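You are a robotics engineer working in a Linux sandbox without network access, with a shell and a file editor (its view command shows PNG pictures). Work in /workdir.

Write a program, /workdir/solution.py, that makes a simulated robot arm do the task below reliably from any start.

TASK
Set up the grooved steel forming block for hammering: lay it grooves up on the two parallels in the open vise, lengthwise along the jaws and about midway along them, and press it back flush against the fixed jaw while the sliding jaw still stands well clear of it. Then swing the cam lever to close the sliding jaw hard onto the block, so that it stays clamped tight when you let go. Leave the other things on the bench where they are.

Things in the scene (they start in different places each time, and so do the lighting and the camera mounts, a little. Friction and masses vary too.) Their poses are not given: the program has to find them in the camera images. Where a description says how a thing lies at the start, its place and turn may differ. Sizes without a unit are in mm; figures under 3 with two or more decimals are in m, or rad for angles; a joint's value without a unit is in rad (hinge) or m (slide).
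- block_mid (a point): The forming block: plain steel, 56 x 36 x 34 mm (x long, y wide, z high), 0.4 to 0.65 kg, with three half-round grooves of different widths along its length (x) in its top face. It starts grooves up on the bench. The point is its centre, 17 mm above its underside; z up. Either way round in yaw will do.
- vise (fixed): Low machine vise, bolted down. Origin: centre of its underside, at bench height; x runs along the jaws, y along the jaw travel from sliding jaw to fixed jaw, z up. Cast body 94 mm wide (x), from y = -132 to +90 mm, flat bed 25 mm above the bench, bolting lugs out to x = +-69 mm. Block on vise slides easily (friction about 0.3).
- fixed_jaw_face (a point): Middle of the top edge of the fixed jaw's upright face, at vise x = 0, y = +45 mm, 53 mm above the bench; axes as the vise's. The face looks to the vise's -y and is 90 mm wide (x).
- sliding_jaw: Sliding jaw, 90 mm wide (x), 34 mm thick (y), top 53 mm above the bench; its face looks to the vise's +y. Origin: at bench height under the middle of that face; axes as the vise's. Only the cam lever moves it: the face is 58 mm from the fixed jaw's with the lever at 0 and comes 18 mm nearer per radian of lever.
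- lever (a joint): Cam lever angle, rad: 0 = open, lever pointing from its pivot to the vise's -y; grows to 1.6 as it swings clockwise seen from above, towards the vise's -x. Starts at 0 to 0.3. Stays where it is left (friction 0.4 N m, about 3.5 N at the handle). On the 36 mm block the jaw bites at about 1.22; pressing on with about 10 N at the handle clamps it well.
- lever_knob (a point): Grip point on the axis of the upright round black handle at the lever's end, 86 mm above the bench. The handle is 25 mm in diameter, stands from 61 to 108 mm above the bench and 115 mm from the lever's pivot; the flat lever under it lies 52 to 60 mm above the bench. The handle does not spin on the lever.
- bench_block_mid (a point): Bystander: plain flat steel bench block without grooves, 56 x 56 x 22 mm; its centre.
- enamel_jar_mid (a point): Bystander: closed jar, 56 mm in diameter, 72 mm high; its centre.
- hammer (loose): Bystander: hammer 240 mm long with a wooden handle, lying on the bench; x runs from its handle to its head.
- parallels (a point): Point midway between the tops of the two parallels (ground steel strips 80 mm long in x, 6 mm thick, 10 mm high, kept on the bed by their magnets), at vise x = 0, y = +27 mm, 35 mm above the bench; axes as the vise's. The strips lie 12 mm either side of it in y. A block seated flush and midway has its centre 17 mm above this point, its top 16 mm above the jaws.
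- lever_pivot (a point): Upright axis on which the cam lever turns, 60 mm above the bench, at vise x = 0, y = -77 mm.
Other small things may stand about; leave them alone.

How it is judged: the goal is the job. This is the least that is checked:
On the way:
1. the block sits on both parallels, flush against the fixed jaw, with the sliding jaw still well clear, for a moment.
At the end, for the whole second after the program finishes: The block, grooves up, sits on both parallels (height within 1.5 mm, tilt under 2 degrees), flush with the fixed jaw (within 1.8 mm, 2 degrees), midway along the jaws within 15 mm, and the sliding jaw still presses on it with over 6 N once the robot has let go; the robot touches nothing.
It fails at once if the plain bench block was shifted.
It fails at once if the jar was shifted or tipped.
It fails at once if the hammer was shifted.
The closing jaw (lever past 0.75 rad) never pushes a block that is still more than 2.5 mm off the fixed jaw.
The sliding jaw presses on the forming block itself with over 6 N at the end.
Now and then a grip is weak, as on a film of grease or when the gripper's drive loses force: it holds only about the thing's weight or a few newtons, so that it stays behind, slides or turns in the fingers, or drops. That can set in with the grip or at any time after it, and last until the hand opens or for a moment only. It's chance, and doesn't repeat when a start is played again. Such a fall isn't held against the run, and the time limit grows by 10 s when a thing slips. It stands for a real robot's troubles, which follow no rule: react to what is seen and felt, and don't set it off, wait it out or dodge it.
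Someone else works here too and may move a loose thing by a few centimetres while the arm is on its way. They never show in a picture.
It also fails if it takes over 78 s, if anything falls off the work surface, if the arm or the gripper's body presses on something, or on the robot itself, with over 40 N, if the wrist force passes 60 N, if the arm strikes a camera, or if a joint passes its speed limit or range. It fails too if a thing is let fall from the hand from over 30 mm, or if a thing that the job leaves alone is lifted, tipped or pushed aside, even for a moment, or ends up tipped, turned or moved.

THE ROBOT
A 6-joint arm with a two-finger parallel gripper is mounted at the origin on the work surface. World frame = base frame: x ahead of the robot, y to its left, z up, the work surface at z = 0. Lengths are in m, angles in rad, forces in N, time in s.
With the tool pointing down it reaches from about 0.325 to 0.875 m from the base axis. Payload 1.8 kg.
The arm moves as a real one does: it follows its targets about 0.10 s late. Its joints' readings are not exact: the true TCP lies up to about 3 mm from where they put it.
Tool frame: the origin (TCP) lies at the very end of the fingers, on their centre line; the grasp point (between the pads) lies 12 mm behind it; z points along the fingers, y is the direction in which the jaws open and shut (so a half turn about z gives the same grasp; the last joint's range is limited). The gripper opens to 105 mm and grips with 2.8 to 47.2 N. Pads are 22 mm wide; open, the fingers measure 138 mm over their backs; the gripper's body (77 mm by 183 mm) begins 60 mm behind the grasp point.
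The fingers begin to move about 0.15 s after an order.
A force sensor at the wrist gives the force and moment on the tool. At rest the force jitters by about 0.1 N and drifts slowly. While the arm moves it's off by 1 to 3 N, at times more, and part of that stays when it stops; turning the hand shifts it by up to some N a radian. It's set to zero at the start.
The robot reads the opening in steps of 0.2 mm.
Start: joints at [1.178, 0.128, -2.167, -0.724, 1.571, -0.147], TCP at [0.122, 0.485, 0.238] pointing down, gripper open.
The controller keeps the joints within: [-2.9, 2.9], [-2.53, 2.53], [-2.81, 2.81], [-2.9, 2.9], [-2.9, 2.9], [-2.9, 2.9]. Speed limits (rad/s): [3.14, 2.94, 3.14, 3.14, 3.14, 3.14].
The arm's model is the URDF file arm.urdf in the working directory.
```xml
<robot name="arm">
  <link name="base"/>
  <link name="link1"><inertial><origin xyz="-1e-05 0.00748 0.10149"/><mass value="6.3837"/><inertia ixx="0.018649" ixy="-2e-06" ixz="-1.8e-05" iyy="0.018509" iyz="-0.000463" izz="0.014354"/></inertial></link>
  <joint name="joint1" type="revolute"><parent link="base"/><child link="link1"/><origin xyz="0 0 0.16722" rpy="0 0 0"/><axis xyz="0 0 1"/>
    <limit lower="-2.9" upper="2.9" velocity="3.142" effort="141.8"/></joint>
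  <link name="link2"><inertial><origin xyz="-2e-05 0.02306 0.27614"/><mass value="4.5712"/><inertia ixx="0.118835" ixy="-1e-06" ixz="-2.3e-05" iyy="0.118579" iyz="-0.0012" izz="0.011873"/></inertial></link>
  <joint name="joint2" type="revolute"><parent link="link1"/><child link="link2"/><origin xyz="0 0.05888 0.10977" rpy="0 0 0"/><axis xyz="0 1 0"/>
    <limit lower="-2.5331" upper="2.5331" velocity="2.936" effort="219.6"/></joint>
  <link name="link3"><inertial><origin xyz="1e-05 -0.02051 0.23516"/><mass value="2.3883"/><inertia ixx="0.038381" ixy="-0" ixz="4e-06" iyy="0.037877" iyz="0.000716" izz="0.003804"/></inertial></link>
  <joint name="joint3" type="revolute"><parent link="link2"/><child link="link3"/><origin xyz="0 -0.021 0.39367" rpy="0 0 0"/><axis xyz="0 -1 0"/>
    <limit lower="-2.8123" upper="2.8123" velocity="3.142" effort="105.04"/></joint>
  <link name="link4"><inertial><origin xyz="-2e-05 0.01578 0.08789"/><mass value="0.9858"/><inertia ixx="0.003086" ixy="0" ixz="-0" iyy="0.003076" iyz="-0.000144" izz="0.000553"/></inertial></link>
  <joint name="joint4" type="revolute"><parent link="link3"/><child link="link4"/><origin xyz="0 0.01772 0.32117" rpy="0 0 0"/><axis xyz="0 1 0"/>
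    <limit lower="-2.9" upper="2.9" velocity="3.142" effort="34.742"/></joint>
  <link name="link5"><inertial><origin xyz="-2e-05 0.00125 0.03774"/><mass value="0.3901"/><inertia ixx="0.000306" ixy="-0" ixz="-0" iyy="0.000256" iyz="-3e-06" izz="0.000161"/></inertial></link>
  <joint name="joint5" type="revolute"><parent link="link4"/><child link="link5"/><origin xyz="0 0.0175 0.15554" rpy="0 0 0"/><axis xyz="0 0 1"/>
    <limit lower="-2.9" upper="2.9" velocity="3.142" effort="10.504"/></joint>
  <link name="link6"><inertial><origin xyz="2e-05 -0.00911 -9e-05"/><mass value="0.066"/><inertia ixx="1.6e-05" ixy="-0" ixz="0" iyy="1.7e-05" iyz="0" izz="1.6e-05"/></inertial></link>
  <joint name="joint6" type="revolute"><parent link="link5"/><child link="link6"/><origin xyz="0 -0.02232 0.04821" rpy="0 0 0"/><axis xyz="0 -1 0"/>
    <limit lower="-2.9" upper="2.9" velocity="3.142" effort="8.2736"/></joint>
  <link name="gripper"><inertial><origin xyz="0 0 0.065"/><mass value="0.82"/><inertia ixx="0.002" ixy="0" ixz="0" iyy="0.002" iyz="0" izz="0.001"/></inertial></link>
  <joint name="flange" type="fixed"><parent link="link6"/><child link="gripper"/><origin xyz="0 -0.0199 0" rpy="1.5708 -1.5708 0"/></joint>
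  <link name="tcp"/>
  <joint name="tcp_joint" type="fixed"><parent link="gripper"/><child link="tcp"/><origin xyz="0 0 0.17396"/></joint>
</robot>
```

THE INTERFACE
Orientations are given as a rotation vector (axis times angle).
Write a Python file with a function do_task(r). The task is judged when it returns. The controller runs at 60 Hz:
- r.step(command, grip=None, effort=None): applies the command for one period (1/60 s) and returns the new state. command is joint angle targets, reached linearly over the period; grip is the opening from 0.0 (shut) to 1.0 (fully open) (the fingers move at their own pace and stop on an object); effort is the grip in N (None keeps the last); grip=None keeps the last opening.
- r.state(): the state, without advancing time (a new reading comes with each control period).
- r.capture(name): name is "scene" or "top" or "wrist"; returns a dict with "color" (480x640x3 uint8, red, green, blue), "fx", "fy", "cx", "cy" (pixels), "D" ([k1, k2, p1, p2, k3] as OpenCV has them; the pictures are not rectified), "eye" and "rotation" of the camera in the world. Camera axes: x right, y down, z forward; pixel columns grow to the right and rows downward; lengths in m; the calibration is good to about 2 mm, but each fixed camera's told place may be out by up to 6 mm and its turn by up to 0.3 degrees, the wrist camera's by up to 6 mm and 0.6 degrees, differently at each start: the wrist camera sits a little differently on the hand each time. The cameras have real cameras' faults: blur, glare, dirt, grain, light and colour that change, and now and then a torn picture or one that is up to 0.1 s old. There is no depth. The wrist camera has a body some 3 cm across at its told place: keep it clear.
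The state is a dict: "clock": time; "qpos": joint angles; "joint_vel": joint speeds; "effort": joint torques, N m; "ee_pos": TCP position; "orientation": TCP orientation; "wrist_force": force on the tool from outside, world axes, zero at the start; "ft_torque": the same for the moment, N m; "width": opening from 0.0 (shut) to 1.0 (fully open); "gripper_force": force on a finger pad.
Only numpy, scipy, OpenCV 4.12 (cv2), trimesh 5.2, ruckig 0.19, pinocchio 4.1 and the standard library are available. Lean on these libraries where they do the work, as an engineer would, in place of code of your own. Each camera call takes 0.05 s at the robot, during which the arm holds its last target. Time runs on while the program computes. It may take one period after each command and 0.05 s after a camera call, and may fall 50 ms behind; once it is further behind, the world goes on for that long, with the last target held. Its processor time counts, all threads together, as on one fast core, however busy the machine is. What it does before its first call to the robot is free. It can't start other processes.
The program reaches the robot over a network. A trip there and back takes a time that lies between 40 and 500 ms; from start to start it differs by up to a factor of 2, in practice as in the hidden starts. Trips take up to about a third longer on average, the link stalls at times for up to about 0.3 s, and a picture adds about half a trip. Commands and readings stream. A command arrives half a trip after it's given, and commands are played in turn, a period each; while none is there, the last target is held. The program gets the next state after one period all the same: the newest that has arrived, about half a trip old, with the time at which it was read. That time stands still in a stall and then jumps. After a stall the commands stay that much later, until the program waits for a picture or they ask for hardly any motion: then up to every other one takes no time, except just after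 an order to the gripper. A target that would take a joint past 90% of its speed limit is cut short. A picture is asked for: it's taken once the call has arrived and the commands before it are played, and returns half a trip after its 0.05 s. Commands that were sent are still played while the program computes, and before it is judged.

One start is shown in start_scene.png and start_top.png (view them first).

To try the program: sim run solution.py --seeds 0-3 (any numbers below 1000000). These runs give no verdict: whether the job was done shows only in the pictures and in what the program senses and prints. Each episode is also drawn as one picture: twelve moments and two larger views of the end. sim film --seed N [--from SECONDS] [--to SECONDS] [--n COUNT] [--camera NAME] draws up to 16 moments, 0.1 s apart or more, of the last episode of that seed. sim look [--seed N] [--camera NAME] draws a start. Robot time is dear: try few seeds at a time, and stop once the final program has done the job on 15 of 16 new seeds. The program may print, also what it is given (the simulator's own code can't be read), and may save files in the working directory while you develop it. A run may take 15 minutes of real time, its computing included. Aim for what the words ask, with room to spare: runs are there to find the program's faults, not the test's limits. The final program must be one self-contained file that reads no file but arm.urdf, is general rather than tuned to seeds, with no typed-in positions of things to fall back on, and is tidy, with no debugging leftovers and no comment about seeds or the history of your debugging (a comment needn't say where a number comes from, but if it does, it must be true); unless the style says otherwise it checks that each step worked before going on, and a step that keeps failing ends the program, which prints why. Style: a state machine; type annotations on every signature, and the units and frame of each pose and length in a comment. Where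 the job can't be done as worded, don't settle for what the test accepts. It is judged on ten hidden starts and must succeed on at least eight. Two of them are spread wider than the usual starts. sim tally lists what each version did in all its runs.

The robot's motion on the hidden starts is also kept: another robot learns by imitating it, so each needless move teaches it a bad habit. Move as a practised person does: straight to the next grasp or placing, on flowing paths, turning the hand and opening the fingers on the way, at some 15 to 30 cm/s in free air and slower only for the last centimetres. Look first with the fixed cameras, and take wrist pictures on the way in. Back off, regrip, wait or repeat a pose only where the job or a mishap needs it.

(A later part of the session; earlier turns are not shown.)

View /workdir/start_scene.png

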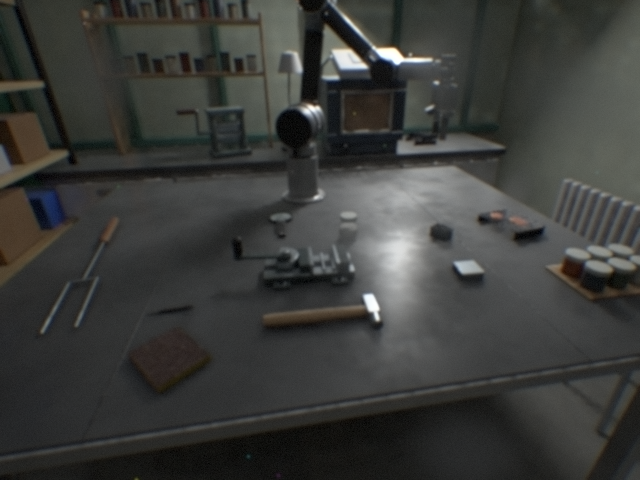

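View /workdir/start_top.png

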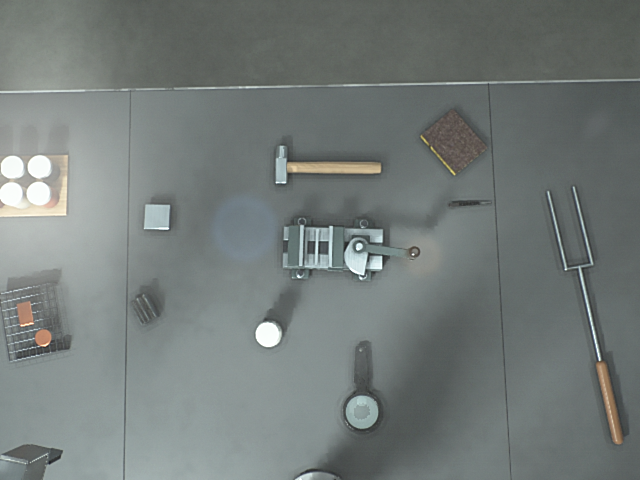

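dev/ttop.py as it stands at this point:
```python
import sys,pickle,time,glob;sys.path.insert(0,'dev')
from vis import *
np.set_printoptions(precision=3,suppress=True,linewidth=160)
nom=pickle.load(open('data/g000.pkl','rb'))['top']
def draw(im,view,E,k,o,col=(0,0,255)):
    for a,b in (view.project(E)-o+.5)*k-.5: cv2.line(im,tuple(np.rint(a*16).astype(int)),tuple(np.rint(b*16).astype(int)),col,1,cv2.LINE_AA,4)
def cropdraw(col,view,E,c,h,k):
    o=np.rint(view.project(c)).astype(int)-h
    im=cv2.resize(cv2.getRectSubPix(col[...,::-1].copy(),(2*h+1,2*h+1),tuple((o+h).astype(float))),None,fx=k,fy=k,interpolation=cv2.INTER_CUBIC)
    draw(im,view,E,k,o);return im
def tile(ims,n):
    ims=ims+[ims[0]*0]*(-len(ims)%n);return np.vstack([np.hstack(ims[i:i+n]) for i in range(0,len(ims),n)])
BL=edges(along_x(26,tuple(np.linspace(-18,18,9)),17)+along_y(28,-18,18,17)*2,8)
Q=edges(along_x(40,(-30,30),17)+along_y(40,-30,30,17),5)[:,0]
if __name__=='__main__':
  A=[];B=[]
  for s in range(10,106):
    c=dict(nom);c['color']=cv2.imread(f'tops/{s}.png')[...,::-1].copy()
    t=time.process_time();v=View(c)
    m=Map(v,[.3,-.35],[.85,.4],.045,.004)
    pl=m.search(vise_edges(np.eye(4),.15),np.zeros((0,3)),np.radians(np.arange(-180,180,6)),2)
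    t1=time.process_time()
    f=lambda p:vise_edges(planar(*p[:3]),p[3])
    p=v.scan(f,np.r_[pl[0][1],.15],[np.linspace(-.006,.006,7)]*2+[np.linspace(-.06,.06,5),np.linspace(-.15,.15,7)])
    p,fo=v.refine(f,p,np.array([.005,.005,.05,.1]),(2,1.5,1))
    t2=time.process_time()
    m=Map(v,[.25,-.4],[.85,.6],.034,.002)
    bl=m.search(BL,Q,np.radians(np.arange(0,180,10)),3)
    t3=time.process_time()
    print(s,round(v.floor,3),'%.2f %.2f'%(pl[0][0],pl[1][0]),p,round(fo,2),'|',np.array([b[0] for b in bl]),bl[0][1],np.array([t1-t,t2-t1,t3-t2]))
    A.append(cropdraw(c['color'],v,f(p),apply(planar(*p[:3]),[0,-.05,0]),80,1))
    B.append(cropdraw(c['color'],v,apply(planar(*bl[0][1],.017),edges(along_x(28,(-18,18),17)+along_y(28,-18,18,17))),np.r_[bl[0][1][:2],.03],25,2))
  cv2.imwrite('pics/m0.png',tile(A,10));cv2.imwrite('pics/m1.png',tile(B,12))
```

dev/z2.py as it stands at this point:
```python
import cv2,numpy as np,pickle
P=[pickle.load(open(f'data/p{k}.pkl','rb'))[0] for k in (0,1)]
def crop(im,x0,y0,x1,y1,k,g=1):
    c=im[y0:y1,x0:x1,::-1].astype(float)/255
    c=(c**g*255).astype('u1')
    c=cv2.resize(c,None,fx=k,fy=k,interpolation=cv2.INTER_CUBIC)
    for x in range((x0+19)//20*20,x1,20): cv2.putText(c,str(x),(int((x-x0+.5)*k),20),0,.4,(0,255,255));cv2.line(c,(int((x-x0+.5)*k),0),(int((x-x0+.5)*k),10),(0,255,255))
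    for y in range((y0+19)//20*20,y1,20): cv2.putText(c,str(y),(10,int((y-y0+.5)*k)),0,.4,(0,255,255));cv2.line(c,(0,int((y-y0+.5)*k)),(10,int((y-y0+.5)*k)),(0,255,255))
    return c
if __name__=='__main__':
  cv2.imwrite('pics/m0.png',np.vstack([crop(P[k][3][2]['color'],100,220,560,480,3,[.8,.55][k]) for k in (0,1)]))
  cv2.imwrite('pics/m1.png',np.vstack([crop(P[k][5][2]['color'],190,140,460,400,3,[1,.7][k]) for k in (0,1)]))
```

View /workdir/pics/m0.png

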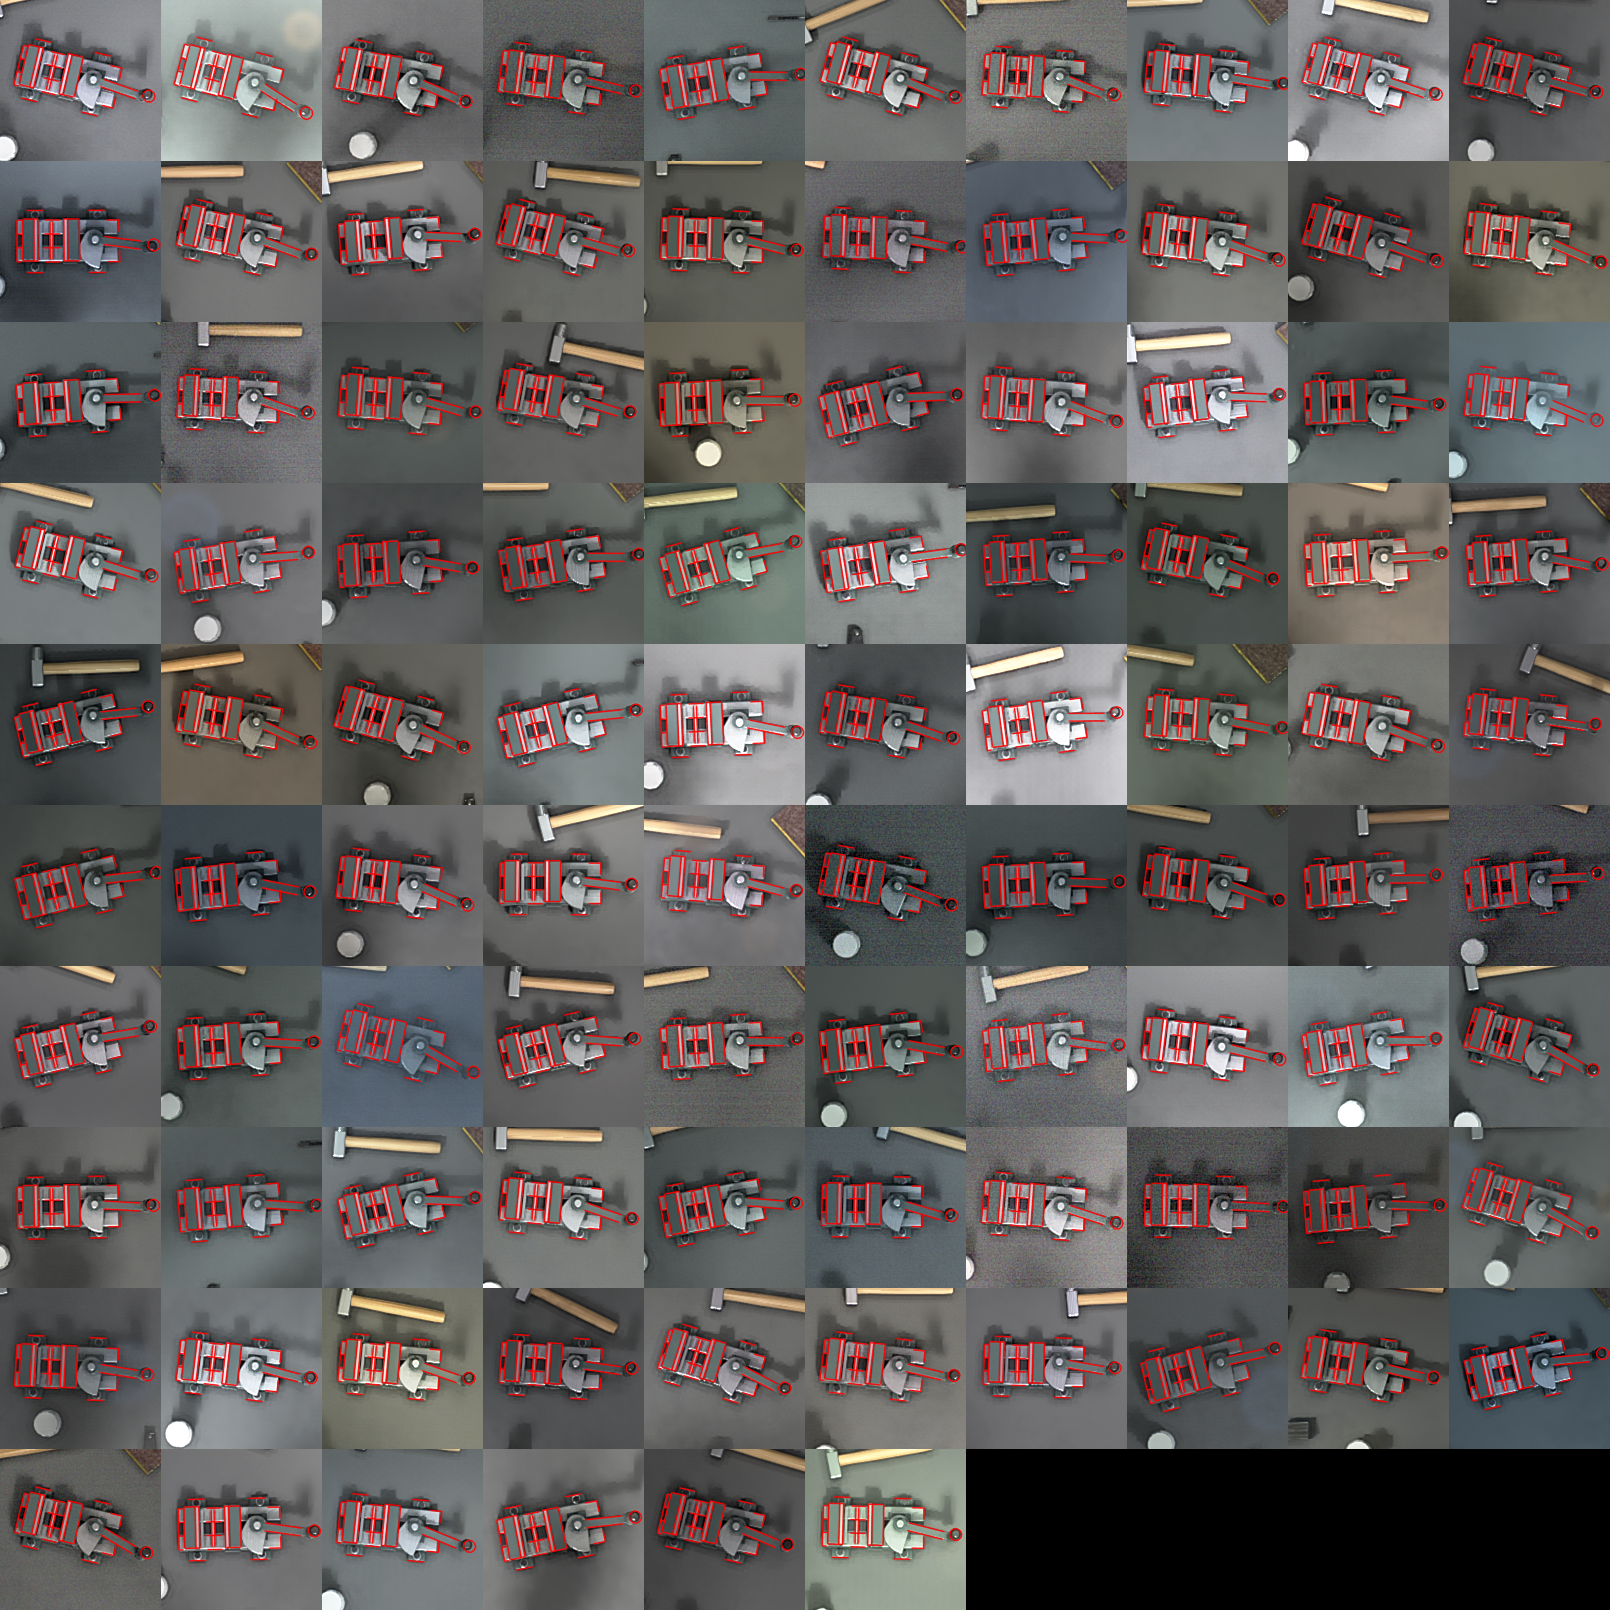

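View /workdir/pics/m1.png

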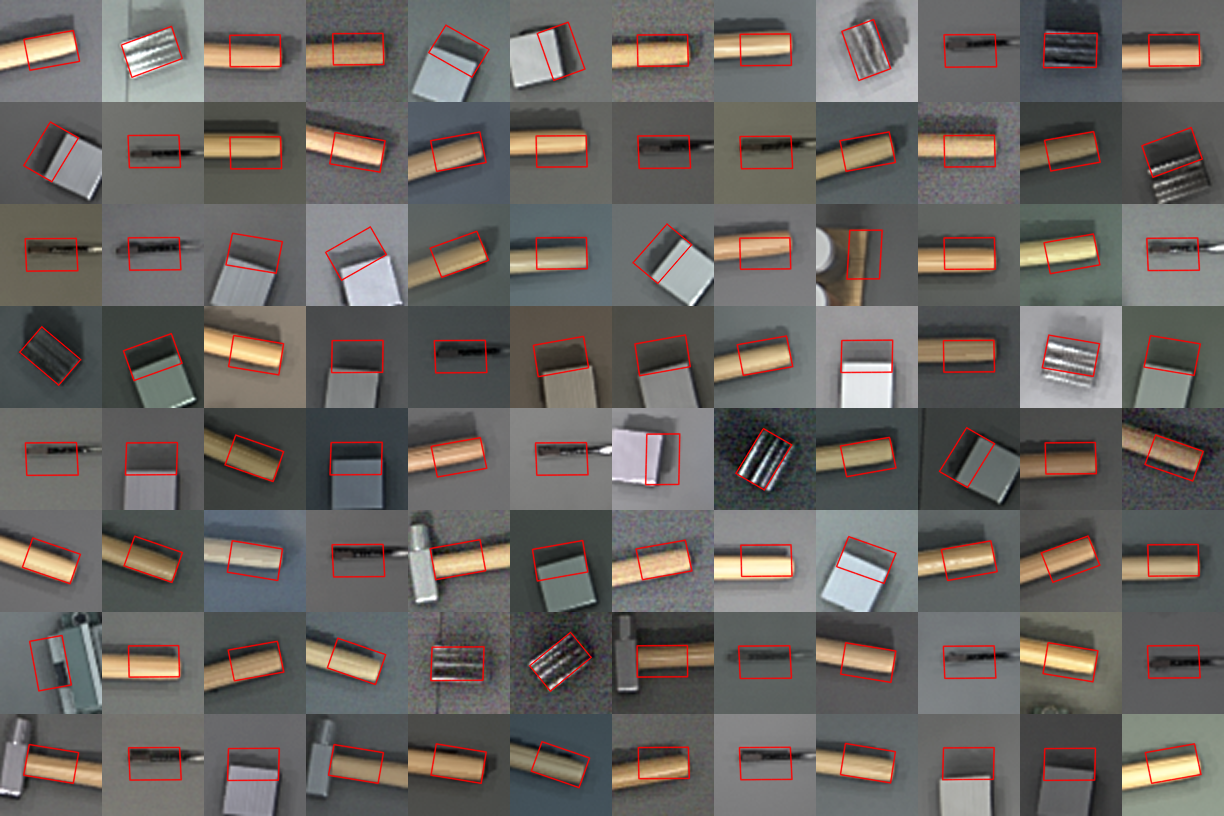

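```bash
cd /workdir; cat > dev/lab.py <<'E'
from ttop import *
B=[];L={}
for s in range(10,106):
    c=dict(nom);c['color']=cv2.imread(f'tops/{s}.png')[...,::-1].copy();v=View(c)
    m=Map(v,[.25,-.4],[.85,.6],.034,.002)
    g=m.image.mean(-1); d=g-cv2.blur(g,(61,61))
    e=cv2.blur(-cv2.erode(d,np.ones((5,5))),(19,19))
    e[(m.xy[...,0]<.33)|(m.xy[...,0]>.58)|(m.xy[...,1]<.17)|(m.xy[...,1]>.48)]=-9
    xy=m.xy[np.unravel_index(e.argmax(),e.shape)];L[s]=xy
    im=cropdraw(c['color'],v,np.zeros((0,2,3)),np.r_[xy,.03],22,3);cv2.putText(im,str(s),(0,12),0,.45,(0,255,255));B.append(im)
cv2.imwrite('pics/m1.png',tile(B,12));pickle.dump(L,open('dev/lab.pkl','wb'));a=np.array(list(L.values()));print(a.min(0),a.max(0))
E
python3 dev/lab.py
```

View /workdir/pics/m1.png

```text
[0.33 0.17] [0.578 0.4  ]
```

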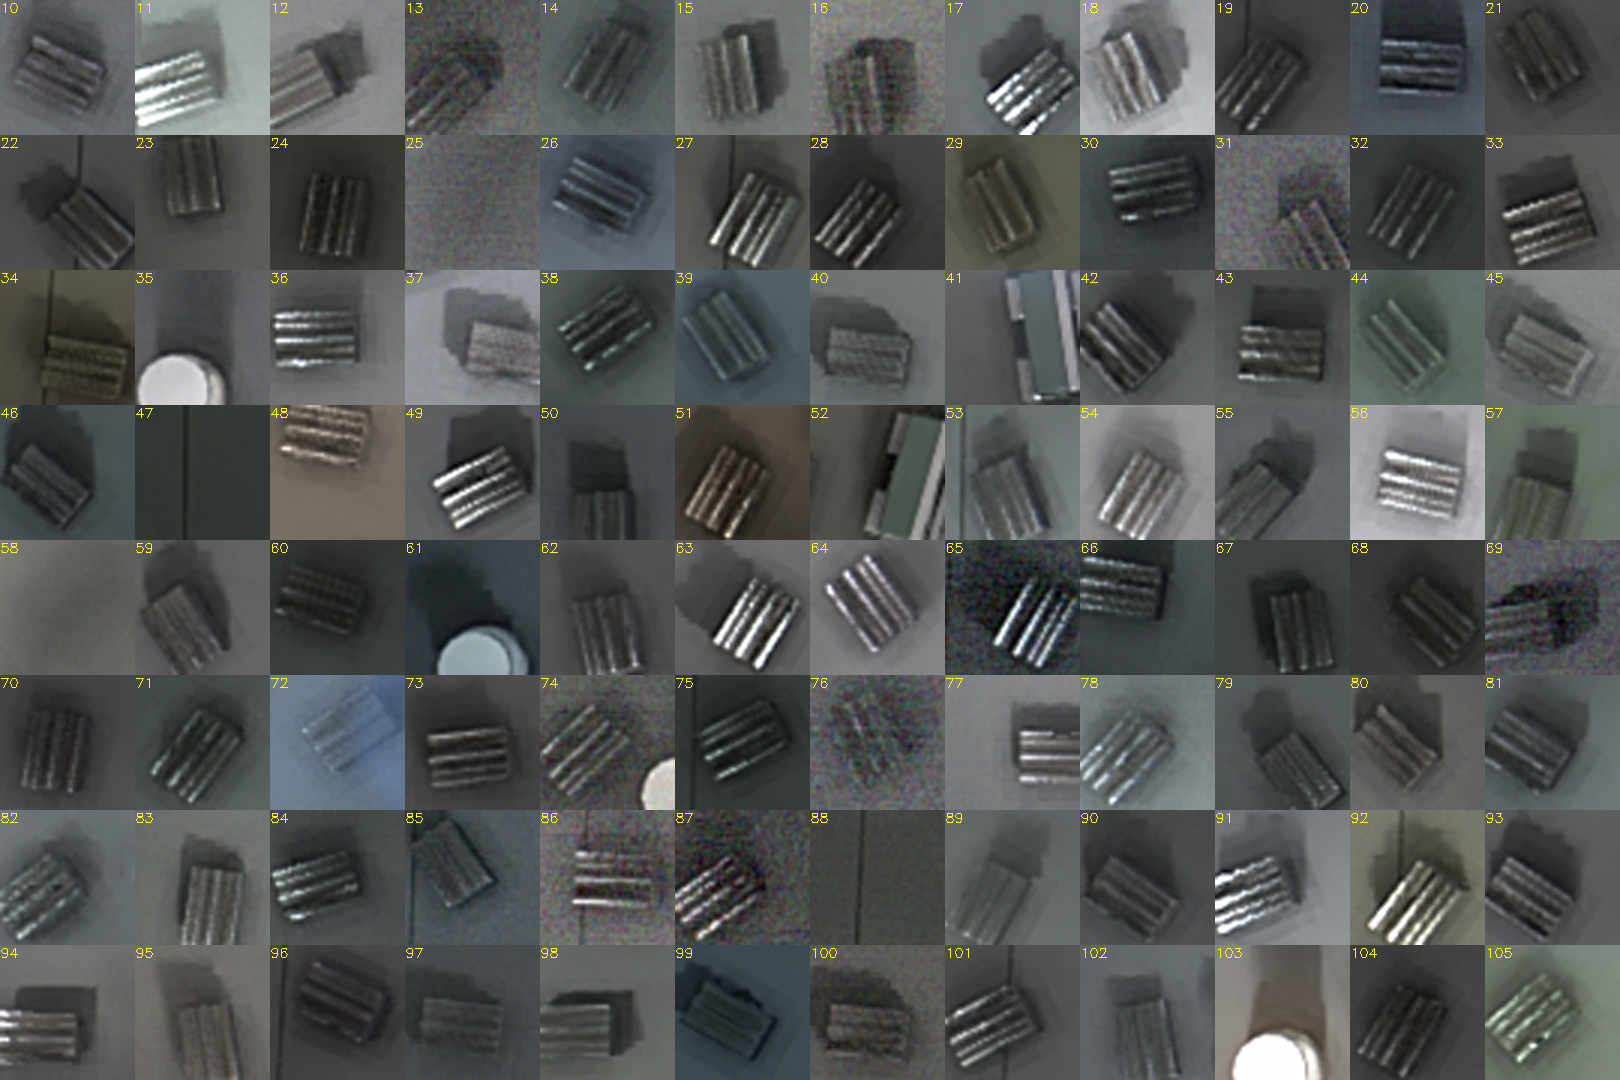

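```bash
cd /workdir; cat > dev/ridge.py <<'E'
from ttop import *
LANDS=(17.1,1.3,-9.2,-17.0)
def groove_search(self,view,count,step=7.5):
    px=lambda mm:max(1,round(mm*MM/self.cell))
    gray=self.image.mean(-1)
    small=cv2.resize(self.image,None,fx=1/px(8),fy=1/px(8),interpolation=cv2.INTER_AREA)
    bench=cv2.resize(cv2.medianBlur(np.uint8(small*45),25).astype('f')/45,gray.shape[::-1])
    d=cv2.blur(self.image-bench,(px(30),)*2)
    tint=np.abs(d[...,0]-d[...,2])
    busy=self.field[...,2]
    busy=(cv2.blur(busy,(px(110),)*2)*110**2-cv2.blur(busy,(px(70),)*2)*70**2)/(110**2-70**2)
    prior=-1.0*np.maximum(0,tint-.1)*3-0.6*busy
    h,w=gray.shape;n=int(np.hypot(h,w))
    best=np.full((h,w),-9,'f');turn=np.zeros((h,w))
    c=view.floor*1.5
    for yaw in np.arange(0,180,step):
        M=cv2.getRotationMatrix2D((w/2,h/2),yaw,1);M[:,2]+=((n-w)/2,(n-h)/2)
        g=cv2.warpAffine(gray,M,(n,n),borderMode=cv2.BORDER_REPLICATE)
        a=cv2.blur(g,(px(24)|1,1))
        r=a-np.maximum(np.roll(a,px(4),0),np.roll(a,-px(4),0))
        r=np.maximum(r,0);r/=r+c
        r=cv2.dilate(r,np.ones((3,1)))*.5+r*.5
        rr=np.minimum(np.roll(r,px(14),1),np.roll(r,-px(14),1))-.35*(np.roll(r,px(44),1)+np.roll(r,-px(44),1))
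        s=np.maximum(*[sum(k*np.roll(rr,round(sg*y*MM/self.cell),0) for y,k in zip(LANDS,(.2,.3,.3,.2))) for sg in(1,-1)])
        e=cv2.blur(g,(1,px(32)|1));e=np.abs(np.roll(e,1,1)-np.roll(e,-1,1));e/=e+2*c
        s+=.15*(np.roll(e,px(28),1)+np.roll(e,-px(28),1))-.3*cv2.blur(e,(px(40)|1,1))
        s=cv2.warpAffine(s,M,(w,h),flags=cv2.WARP_INVERSE_MAP|cv2.INTER_LINEAR)
        turn[s>best]=np.radians(yaw);best=np.maximum(best,s)
    best+=prior;places=[]
    best[self.excl]=-9
    for _ in range(count):
        cell=np.unravel_index(np.argmax(best),best.shape)
        places.append((float(best[cell]),np.r_[self.xy[cell],turn[cell]]))
        best[np.linalg.norm(self.xy-self.xy[cell],axis=-1)<.04]=-9
    return places
if __name__=='__main__':
  import os
  V=pickle.load(open('dev/vises.pkl','rb')) if os.path.exists('dev/vises.pkl') else {}
  B=[];C=[]
  for s in range(10,106):
    c=dict(nom);c['color']=cv2.imread(f'tops/{s}.png')[...,::-1].copy();v=View(c)
    if s not in V: V[s]=Map(v,[.3,-.35],[.85,.4],.045,.004).search(vise_edges(np.eye(4),.15),np.zeros((0,3)),np.radians(np.arange(-30,30,6)),1)[0][1]
    t=time.process_time()
    m=Map(v,[.25,-.4],[.85,.6],.034,.002)
    q=apply(np.linalg.inv(planar(*V[s])),np.dstack([m.xy,m.xy[...,0]*0]))
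    m.excl=(np.abs(q[...,0])<.08)&(q[...,1]<.105)&(q[...,1]>-.21)
    bl=groove_search(m,v,3)
    if bl[0][0]-bl[1][0]<.15:print(s,round(v.floor,3),np.array([b[0] for b in bl]),bl[0][1],bl[1][1],time.process_time()-t)
    for L,b in((B,bl[0]),(C,bl[1])):
      im=cropdraw(c['color'],v,apply(planar(*b[1],.017),edges(along_x(28,(-18,18),17)+along_y(28,-18,18,17))),np.r_[b[1][:2],.03],25,2);cv2.putText(im,'%d %.2f'%(s,b[0]),(0,12),0,.45,(0,255,255));L.append(im)
  pickle.dump(V,open('dev/vises.pkl','wb'))
  cv2.imwrite('pics/m1.png',np.vstack([tile(B,14),tile(C,14)]))
E
python3 dev/ridge.py
```

View /workdir/pics/m1.png

```text
13 0.044 [0.244 0.186 0.141] [0.33  0.318 2.356] [0.638 0.338 2.094] 0.15892559100000003
14 0.015 [0.255 0.229 0.163] [0.406 0.198 2.618] [0.686 0.336 1.178] 0.15580042000000005
16 0.037 [0.232 0.153 0.139] [0.45  0.25  0.262] [0.622 0.238 0.393] 0.15672396000000033
21 0.012 [0.268 0.198 0.18 ] [0.498 0.308 0.654] [0.432 0.044 2.356] 0.15597856999999982
25 0.033 [0.27  0.163 0.131] [0.474 0.136 2.225] [0.67  0.272 1.833] 0.15380526900000024
31 0.043 [0.329 0.185 0.154] [0.512 0.144 0.524] [0.658 0.284 2.094] 0.15068052799999965
37 0.013 [0.19  0.188 0.174] [ 0.324 -0.126  2.88 ] [0.54  0.144 1.309] 0.14695556599999993
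40 0.012 [0.309 0.215 0.189] [0.476 0.254 1.44 ] [ 0.324 -0.12   2.88 ] 0.14536137600000032
45 0.015 [0.316 0.193 0.17 ] [0.47  0.244 1.047] [0.65  0.306 1.963] 0.15305724799999965
46 0.012 [0.343 0.269 0.242] [0.548 0.266 0.916] [0.392 0.536 0.262] 0.15651573000000063
53 0.012 [0.317 0.168 0.156] [0.44  0.384 0.393] [0.4   0.124 0.131] 0.15458302899999943
55 0.013 [0.33  0.213 0.177] [0.424 0.238 2.356] [0.676 0.254 1.702] 0.16189191299999983
58 0.012 [0.326 0.195 0.127] [0.582 0.12  2.094] [0.668 0.256 0.916] 0.149714028
59 0.012 [0.305 0.222 0.211] [0.346 0.29  0.654] [0.682 0.352 1.571] 0.1547722990000011
60 0.012 [0.364 0.25  0.178] [0.54  0.292 1.178] [0.676 0.218 2.487] 0.16382939300000032
61 0.012 [0.288 0.195 0.175] [0.472 0.362 0.916] [0.654 0.324 1.571] 0.15838359999999874
68 0.012 [0.298 0.249 0.185] [0.448 0.158 0.785] [0.794 0.022 0.   ] 0.1589382610000012
69 0.062 [0.22  0.164 0.139] [0.442 0.278 1.702] [0.662 0.28  0.262] 0.16157374299999994
70 0.012 [0.384 0.236 0.174] [0.448 0.278 3.011] [ 0.35  -0.094  2.88 ] 0.1677620950000005
72 0.012 [0.288 0.264 0.184] [0.658 0.27  1.44 ] [0.484 0.226 2.225] 0.169858305
76 0.045 [0.176 0.15  0.137] [0.658 0.244 1.047] [0.436 0.238 0.393] 0.17841093900000082
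79 0.012 [0.328 0.279 0.218] [0.678 0.274 3.011] [0.546 0.282 0.524] 0.17121076500000143
81 0.012 [0.296 0.219 0.207] [0.366 0.348 1.047] [0.706 0.24  0.524] 0.17626702699999797
85 0.021 [0.24  0.174 0.168] [0.59  0.37  0.654] [0.678 0.264 1.44 ] 0.17402051699999888
88 0.023 [0.31  0.237 0.169] [0.468 0.138 0.131] [0.638 0.224 1.833] 0.17293250599999865
89 0.012 [0.222 0.2   0.176] [0.492 0.19  2.749] [0.414 0.034 2.88 ] 0.18079790000000173
90 0.012 [0.309 0.308 0.169] [0.654 0.24  1.702] [0.382 0.28  0.916] 0.17941032899999954
94 0.012 [0.344 0.219 0.184] [0.464 0.274 1.571] [0.668 0.348 1.702] 0.17327328700000066
95 0.012 [0.376 0.244 0.164] [0.552 0.238 0.262] [0.696 0.316 2.88 ] 0.17431629700000073
96 0.012 [0.362 0.221 0.191] [0.472 0.368 1.178] [0.706 0.28  1.44 ] 0.17490212800000293
97 0.012 [0.266 0.264 0.179] [0.552 0.278 1.44 ] [0.676 0.276 2.618] 0.18239423800000054
98 0.012 [0.349 0.261 0.173] [0.434 0.204 1.571] [0.646 0.272 1.178] 0.17799678000000085
100 0.03 [0.234 0.193 0.158] [0.51 0.26 1.44] [0.776 0.048 0.131] 0.17641325800000018
102 0.012 [0.227 0.212 0.189] [0.414 0.178 0.131] [0.65  0.246 3.011] 0.18139839099999833
103 0.012 [0.278 0.259 0.146] [0.466 0.122 0.262] [0.676 0.284 1.571] 0.17654405800000106
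```

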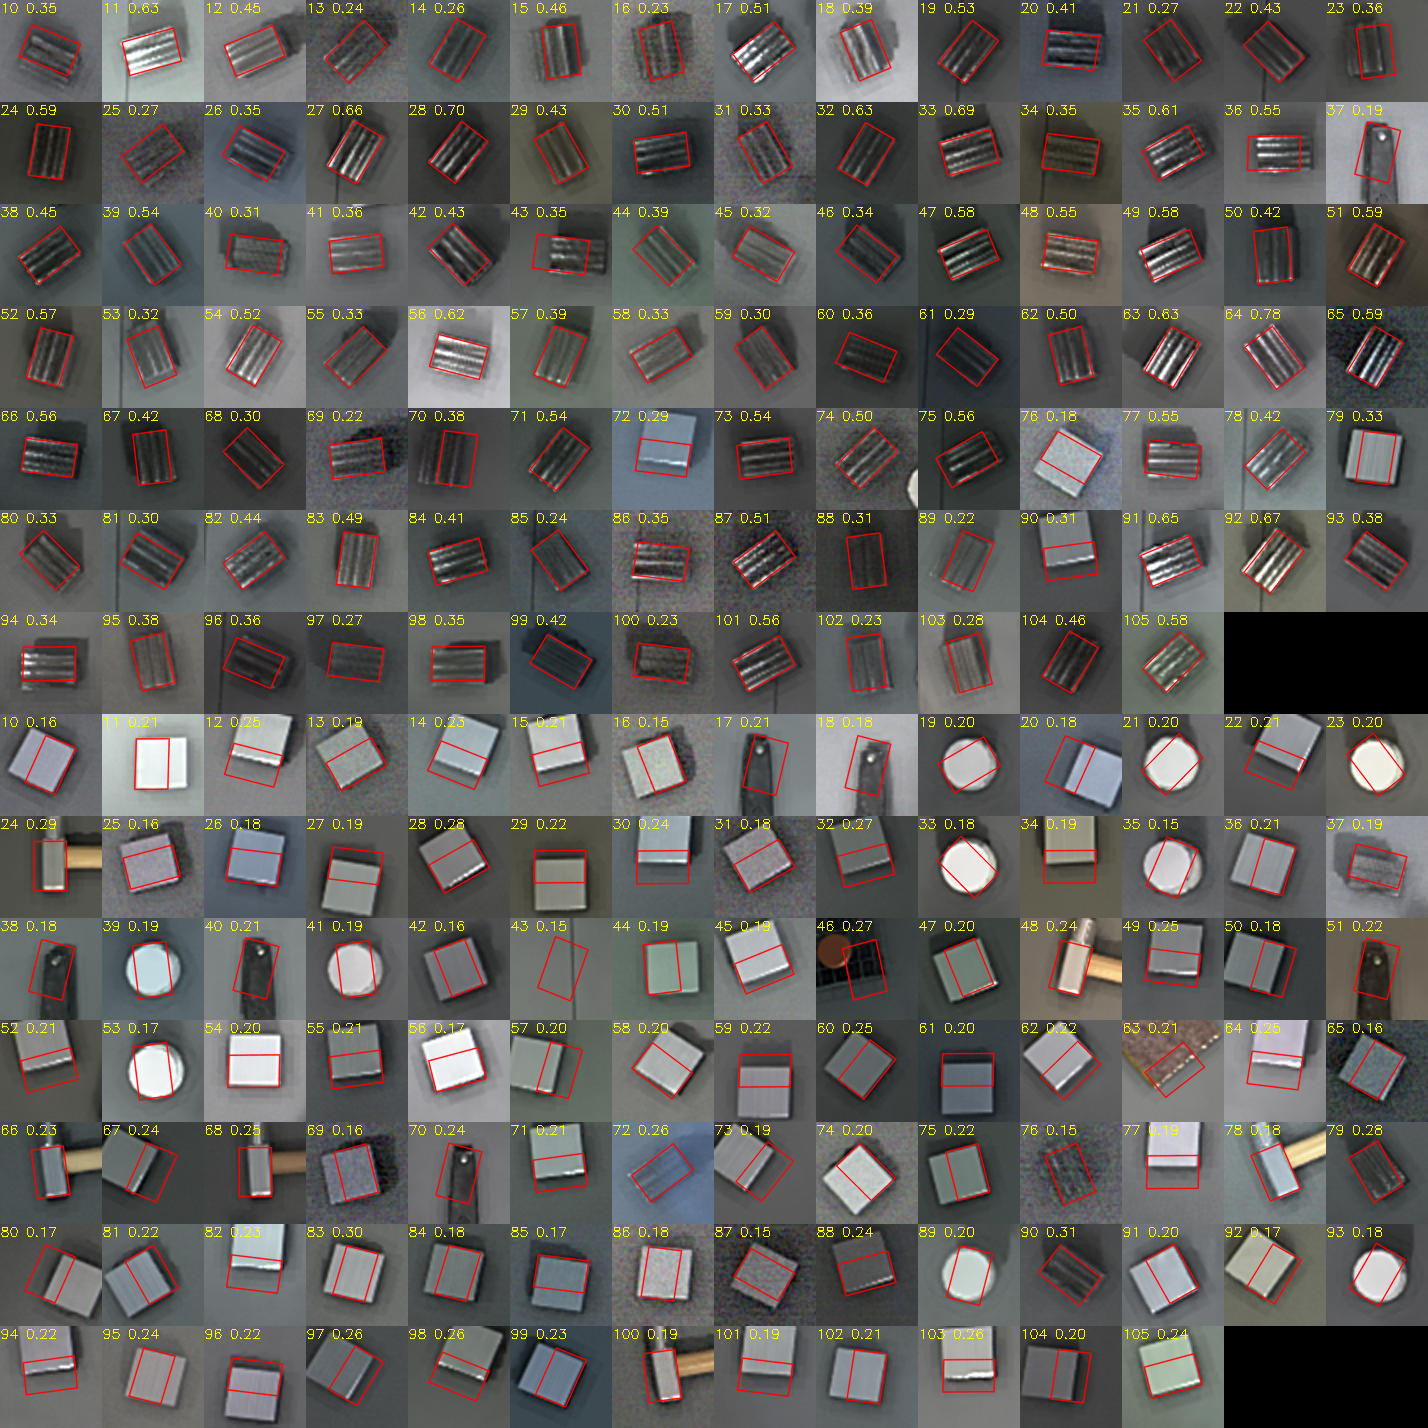

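```bash
cd /workdir; python3 - <<'E'
s=open('dev/ridge.py').read()
s=s.replace("prior=-1.0*np.maximum(0,tint-.1)*3-0.6*busy","""flat=cv2.blur(np.clip(cv2.erode(gray-bench.mean(-1),np.ones((px(10),)*2))-.03,0,.2),(px(44),)*2)
    prior=-1.0*np.maximum(0,tint-.1)*3-0.6*busy-2*flat""")
s=s.replace("""        s=np.maximum(*[sum(k*np.roll(rr,round(sg*y*MM/self.cell),0) for y,k in zip(LANDS,(.2,.3,.3,.2))) for sg in(1,-1)])
""","""        s=[]
        for sg in (1,-1):
            a,b,cc,dd=[np.roll(rr,round(sg*y*MM/self.cell),0) for y in LANDS]
            s.append(.15*(a+b+cc+dd)+.4*np.minimum(b,np.maximum(cc,np.minimum(a,dd))))
        s=np.maximum(*s)
""")
s=s.replace("if bl[0][0]-bl[1][0]<.15:","""mj=Map(v,[.25,-.4],[.85,.6],.072,.002);g=mj.image.mean(-1);k=np.zeros((41,41),'f');cv2.circle(k,(20,20),19,-1,-1);cv2.circle(k,(20,20),14,0,-1);k/=-k.sum();k2=k*0;cv2.circle(k2,(20,20),12,1,-1);r=cv2.filter2D(g,-1,k+k2/k2.sum());j=mj.xy[np.unravel_index(r.argmax(),r.shape)]
    q=apply(np.linalg.inv(planar(*bl[0][1])),np.r_[j,0]);J.append(np.r_[s,j,r.max(),q[:2],np.hypot(*q[:2]),bl[0][1][:2],apply(np.linalg.inv(planar(*V[s])),np.r_[j,0])[:2]])
    if bl[0][0]-bl[1][0]<.1:""").replace("B=[];C=[]","B=[];C=[];J=[]")
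s+="  J=np.array(J);print(J[np.argsort(J[:,6])][:14]);print(J.min(0),J.max(0))\n"
open('dev/ridge.py','w').write(s)
E
python3 dev/ridge.py
```

View /workdir/pics/m1.png

```text
13 0.044 [0.198 0.099 0.098] [0.328 0.318 2.356] [ 0.41  -0.37   2.356] 0.20033920699999985
14 0.015 [0.188 0.121 0.105] [0.39  0.206 2.749] [0.256 0.574 2.225] 0.20058792699999994
37 0.013 [0.165 0.135 0.128] [0.54  0.144 1.309] [ 0.744 -0.366  2.225] 0.209838521
46 0.012 [0.29  0.207 0.135] [0.55  0.26  0.916] [0.39  0.542 0.262] 0.20842546100000092
61 0.012 [0.188 0.128 0.111] [0.478 0.366 0.916] [0.266 0.598 1.833] 0.20669201900000012
69 0.062 [0.165 0.113 0.099] [0.442 0.278 1.702] [0.304 0.598 2.094] 0.2209583749999986
72 0.012 [0.278 0.21  0.122] [0.482 0.226 2.225] [0.478 0.584 1.702] 0.21797261500000076
76 0.045 [0.124 0.099 0.091] [0.436 0.238 0.393] [0.288 0.382 1.44 ] 0.21646015300000165
81 0.012 [0.163 0.138 0.111] [0.372 0.346 1.047] [0.258 0.572 2.094] 0.2143798419999996
85 0.021 [0.21  0.116 0.115] [0.59  0.37  0.654] [ 0.254 -0.37   1.047] 0.2104542709999997
89 0.012 [0.227 0.134 0.129] [0.494 0.198 2.618] [ 0.27  -0.4    1.309] 0.2088029099999993
90 0.012 [0.24  0.195 0.099] [0.382 0.276 0.916] [ 0.742 -0.326  2.225] 0.21164960200000138
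97 0.012 [0.163 0.135 0.103] [0.568 0.276 1.44 ] [ 0.772 -0.344  2.356] 0.21098285200000078
100 0.03 [0.197 0.123 0.101] [0.52 0.26 1.44] [ 0.758 -0.33   2.225] 0.2152192030000002
102 0.012 [0.191 0.111 0.104] [0.404 0.17  0.262] [ 0.344 -0.094  2.88 ] 0.21137676200000044
[[102.      0.398   0.092   0.87   -0.026  -0.074   0.078   0.404   0.17   -0.171   0.081]
 [ 74.      0.442   0.132   0.822  -0.028   0.076   0.081   0.476   0.206  -0.147   0.231]
 [ 17.      0.42    0.074   0.894  -0.065   0.07    0.095   0.436   0.168  -0.22    0.218]
 [ 25.      0.4     0.06    0.701  -0.014   0.097   0.098   0.468   0.13   -0.188   0.22 ]
 [ 93.      0.426   0.094   0.965  -0.087  -0.074   0.114   0.42    0.208  -0.226   0.052]
 [ 10.      0.424   0.088   0.98   -0.114   0.013   0.115   0.48    0.188  -0.18    0.078]
 [ 68.      0.44    0.032   0.969  -0.094  -0.075   0.12    0.438   0.152  -0.217   0.001]
 [ 43.      0.418   0.1     0.849  -0.12   -0.024   0.122   0.41    0.222  -0.118   0.281]
 [ 51.      0.412   0.112   1.001  -0.045   0.115   0.123   0.43    0.234  -0.236   0.169]
 [ 33.      0.406   0.068   1.046  -0.1     0.074   0.125   0.452   0.184  -0.277   0.013]
 [ 31.      0.396   0.094   0.894  -0.126   0.013   0.127   0.512   0.146  -0.249   0.07 ]
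 [ 84.      0.466   0.096   0.893  -0.133   0.014   0.134   0.428   0.224  -0.077   0.166]
 [ 36.      0.458   0.138   0.772  -0.136   0.026   0.138   0.484   0.274  -0.032   0.174]
 [ 64.      0.416   0.076   0.738  -0.07   -0.12    0.139   0.398   0.214  -0.289   0.149]]
[10.     0.25  -0.124  0.479 -0.461 -0.452  0.078  0.328  0.122 -0.437 -0.136] [105.      0.796   0.598   1.203   0.458   0.495   0.57    0.644   0.4     0.423   0.783]
```

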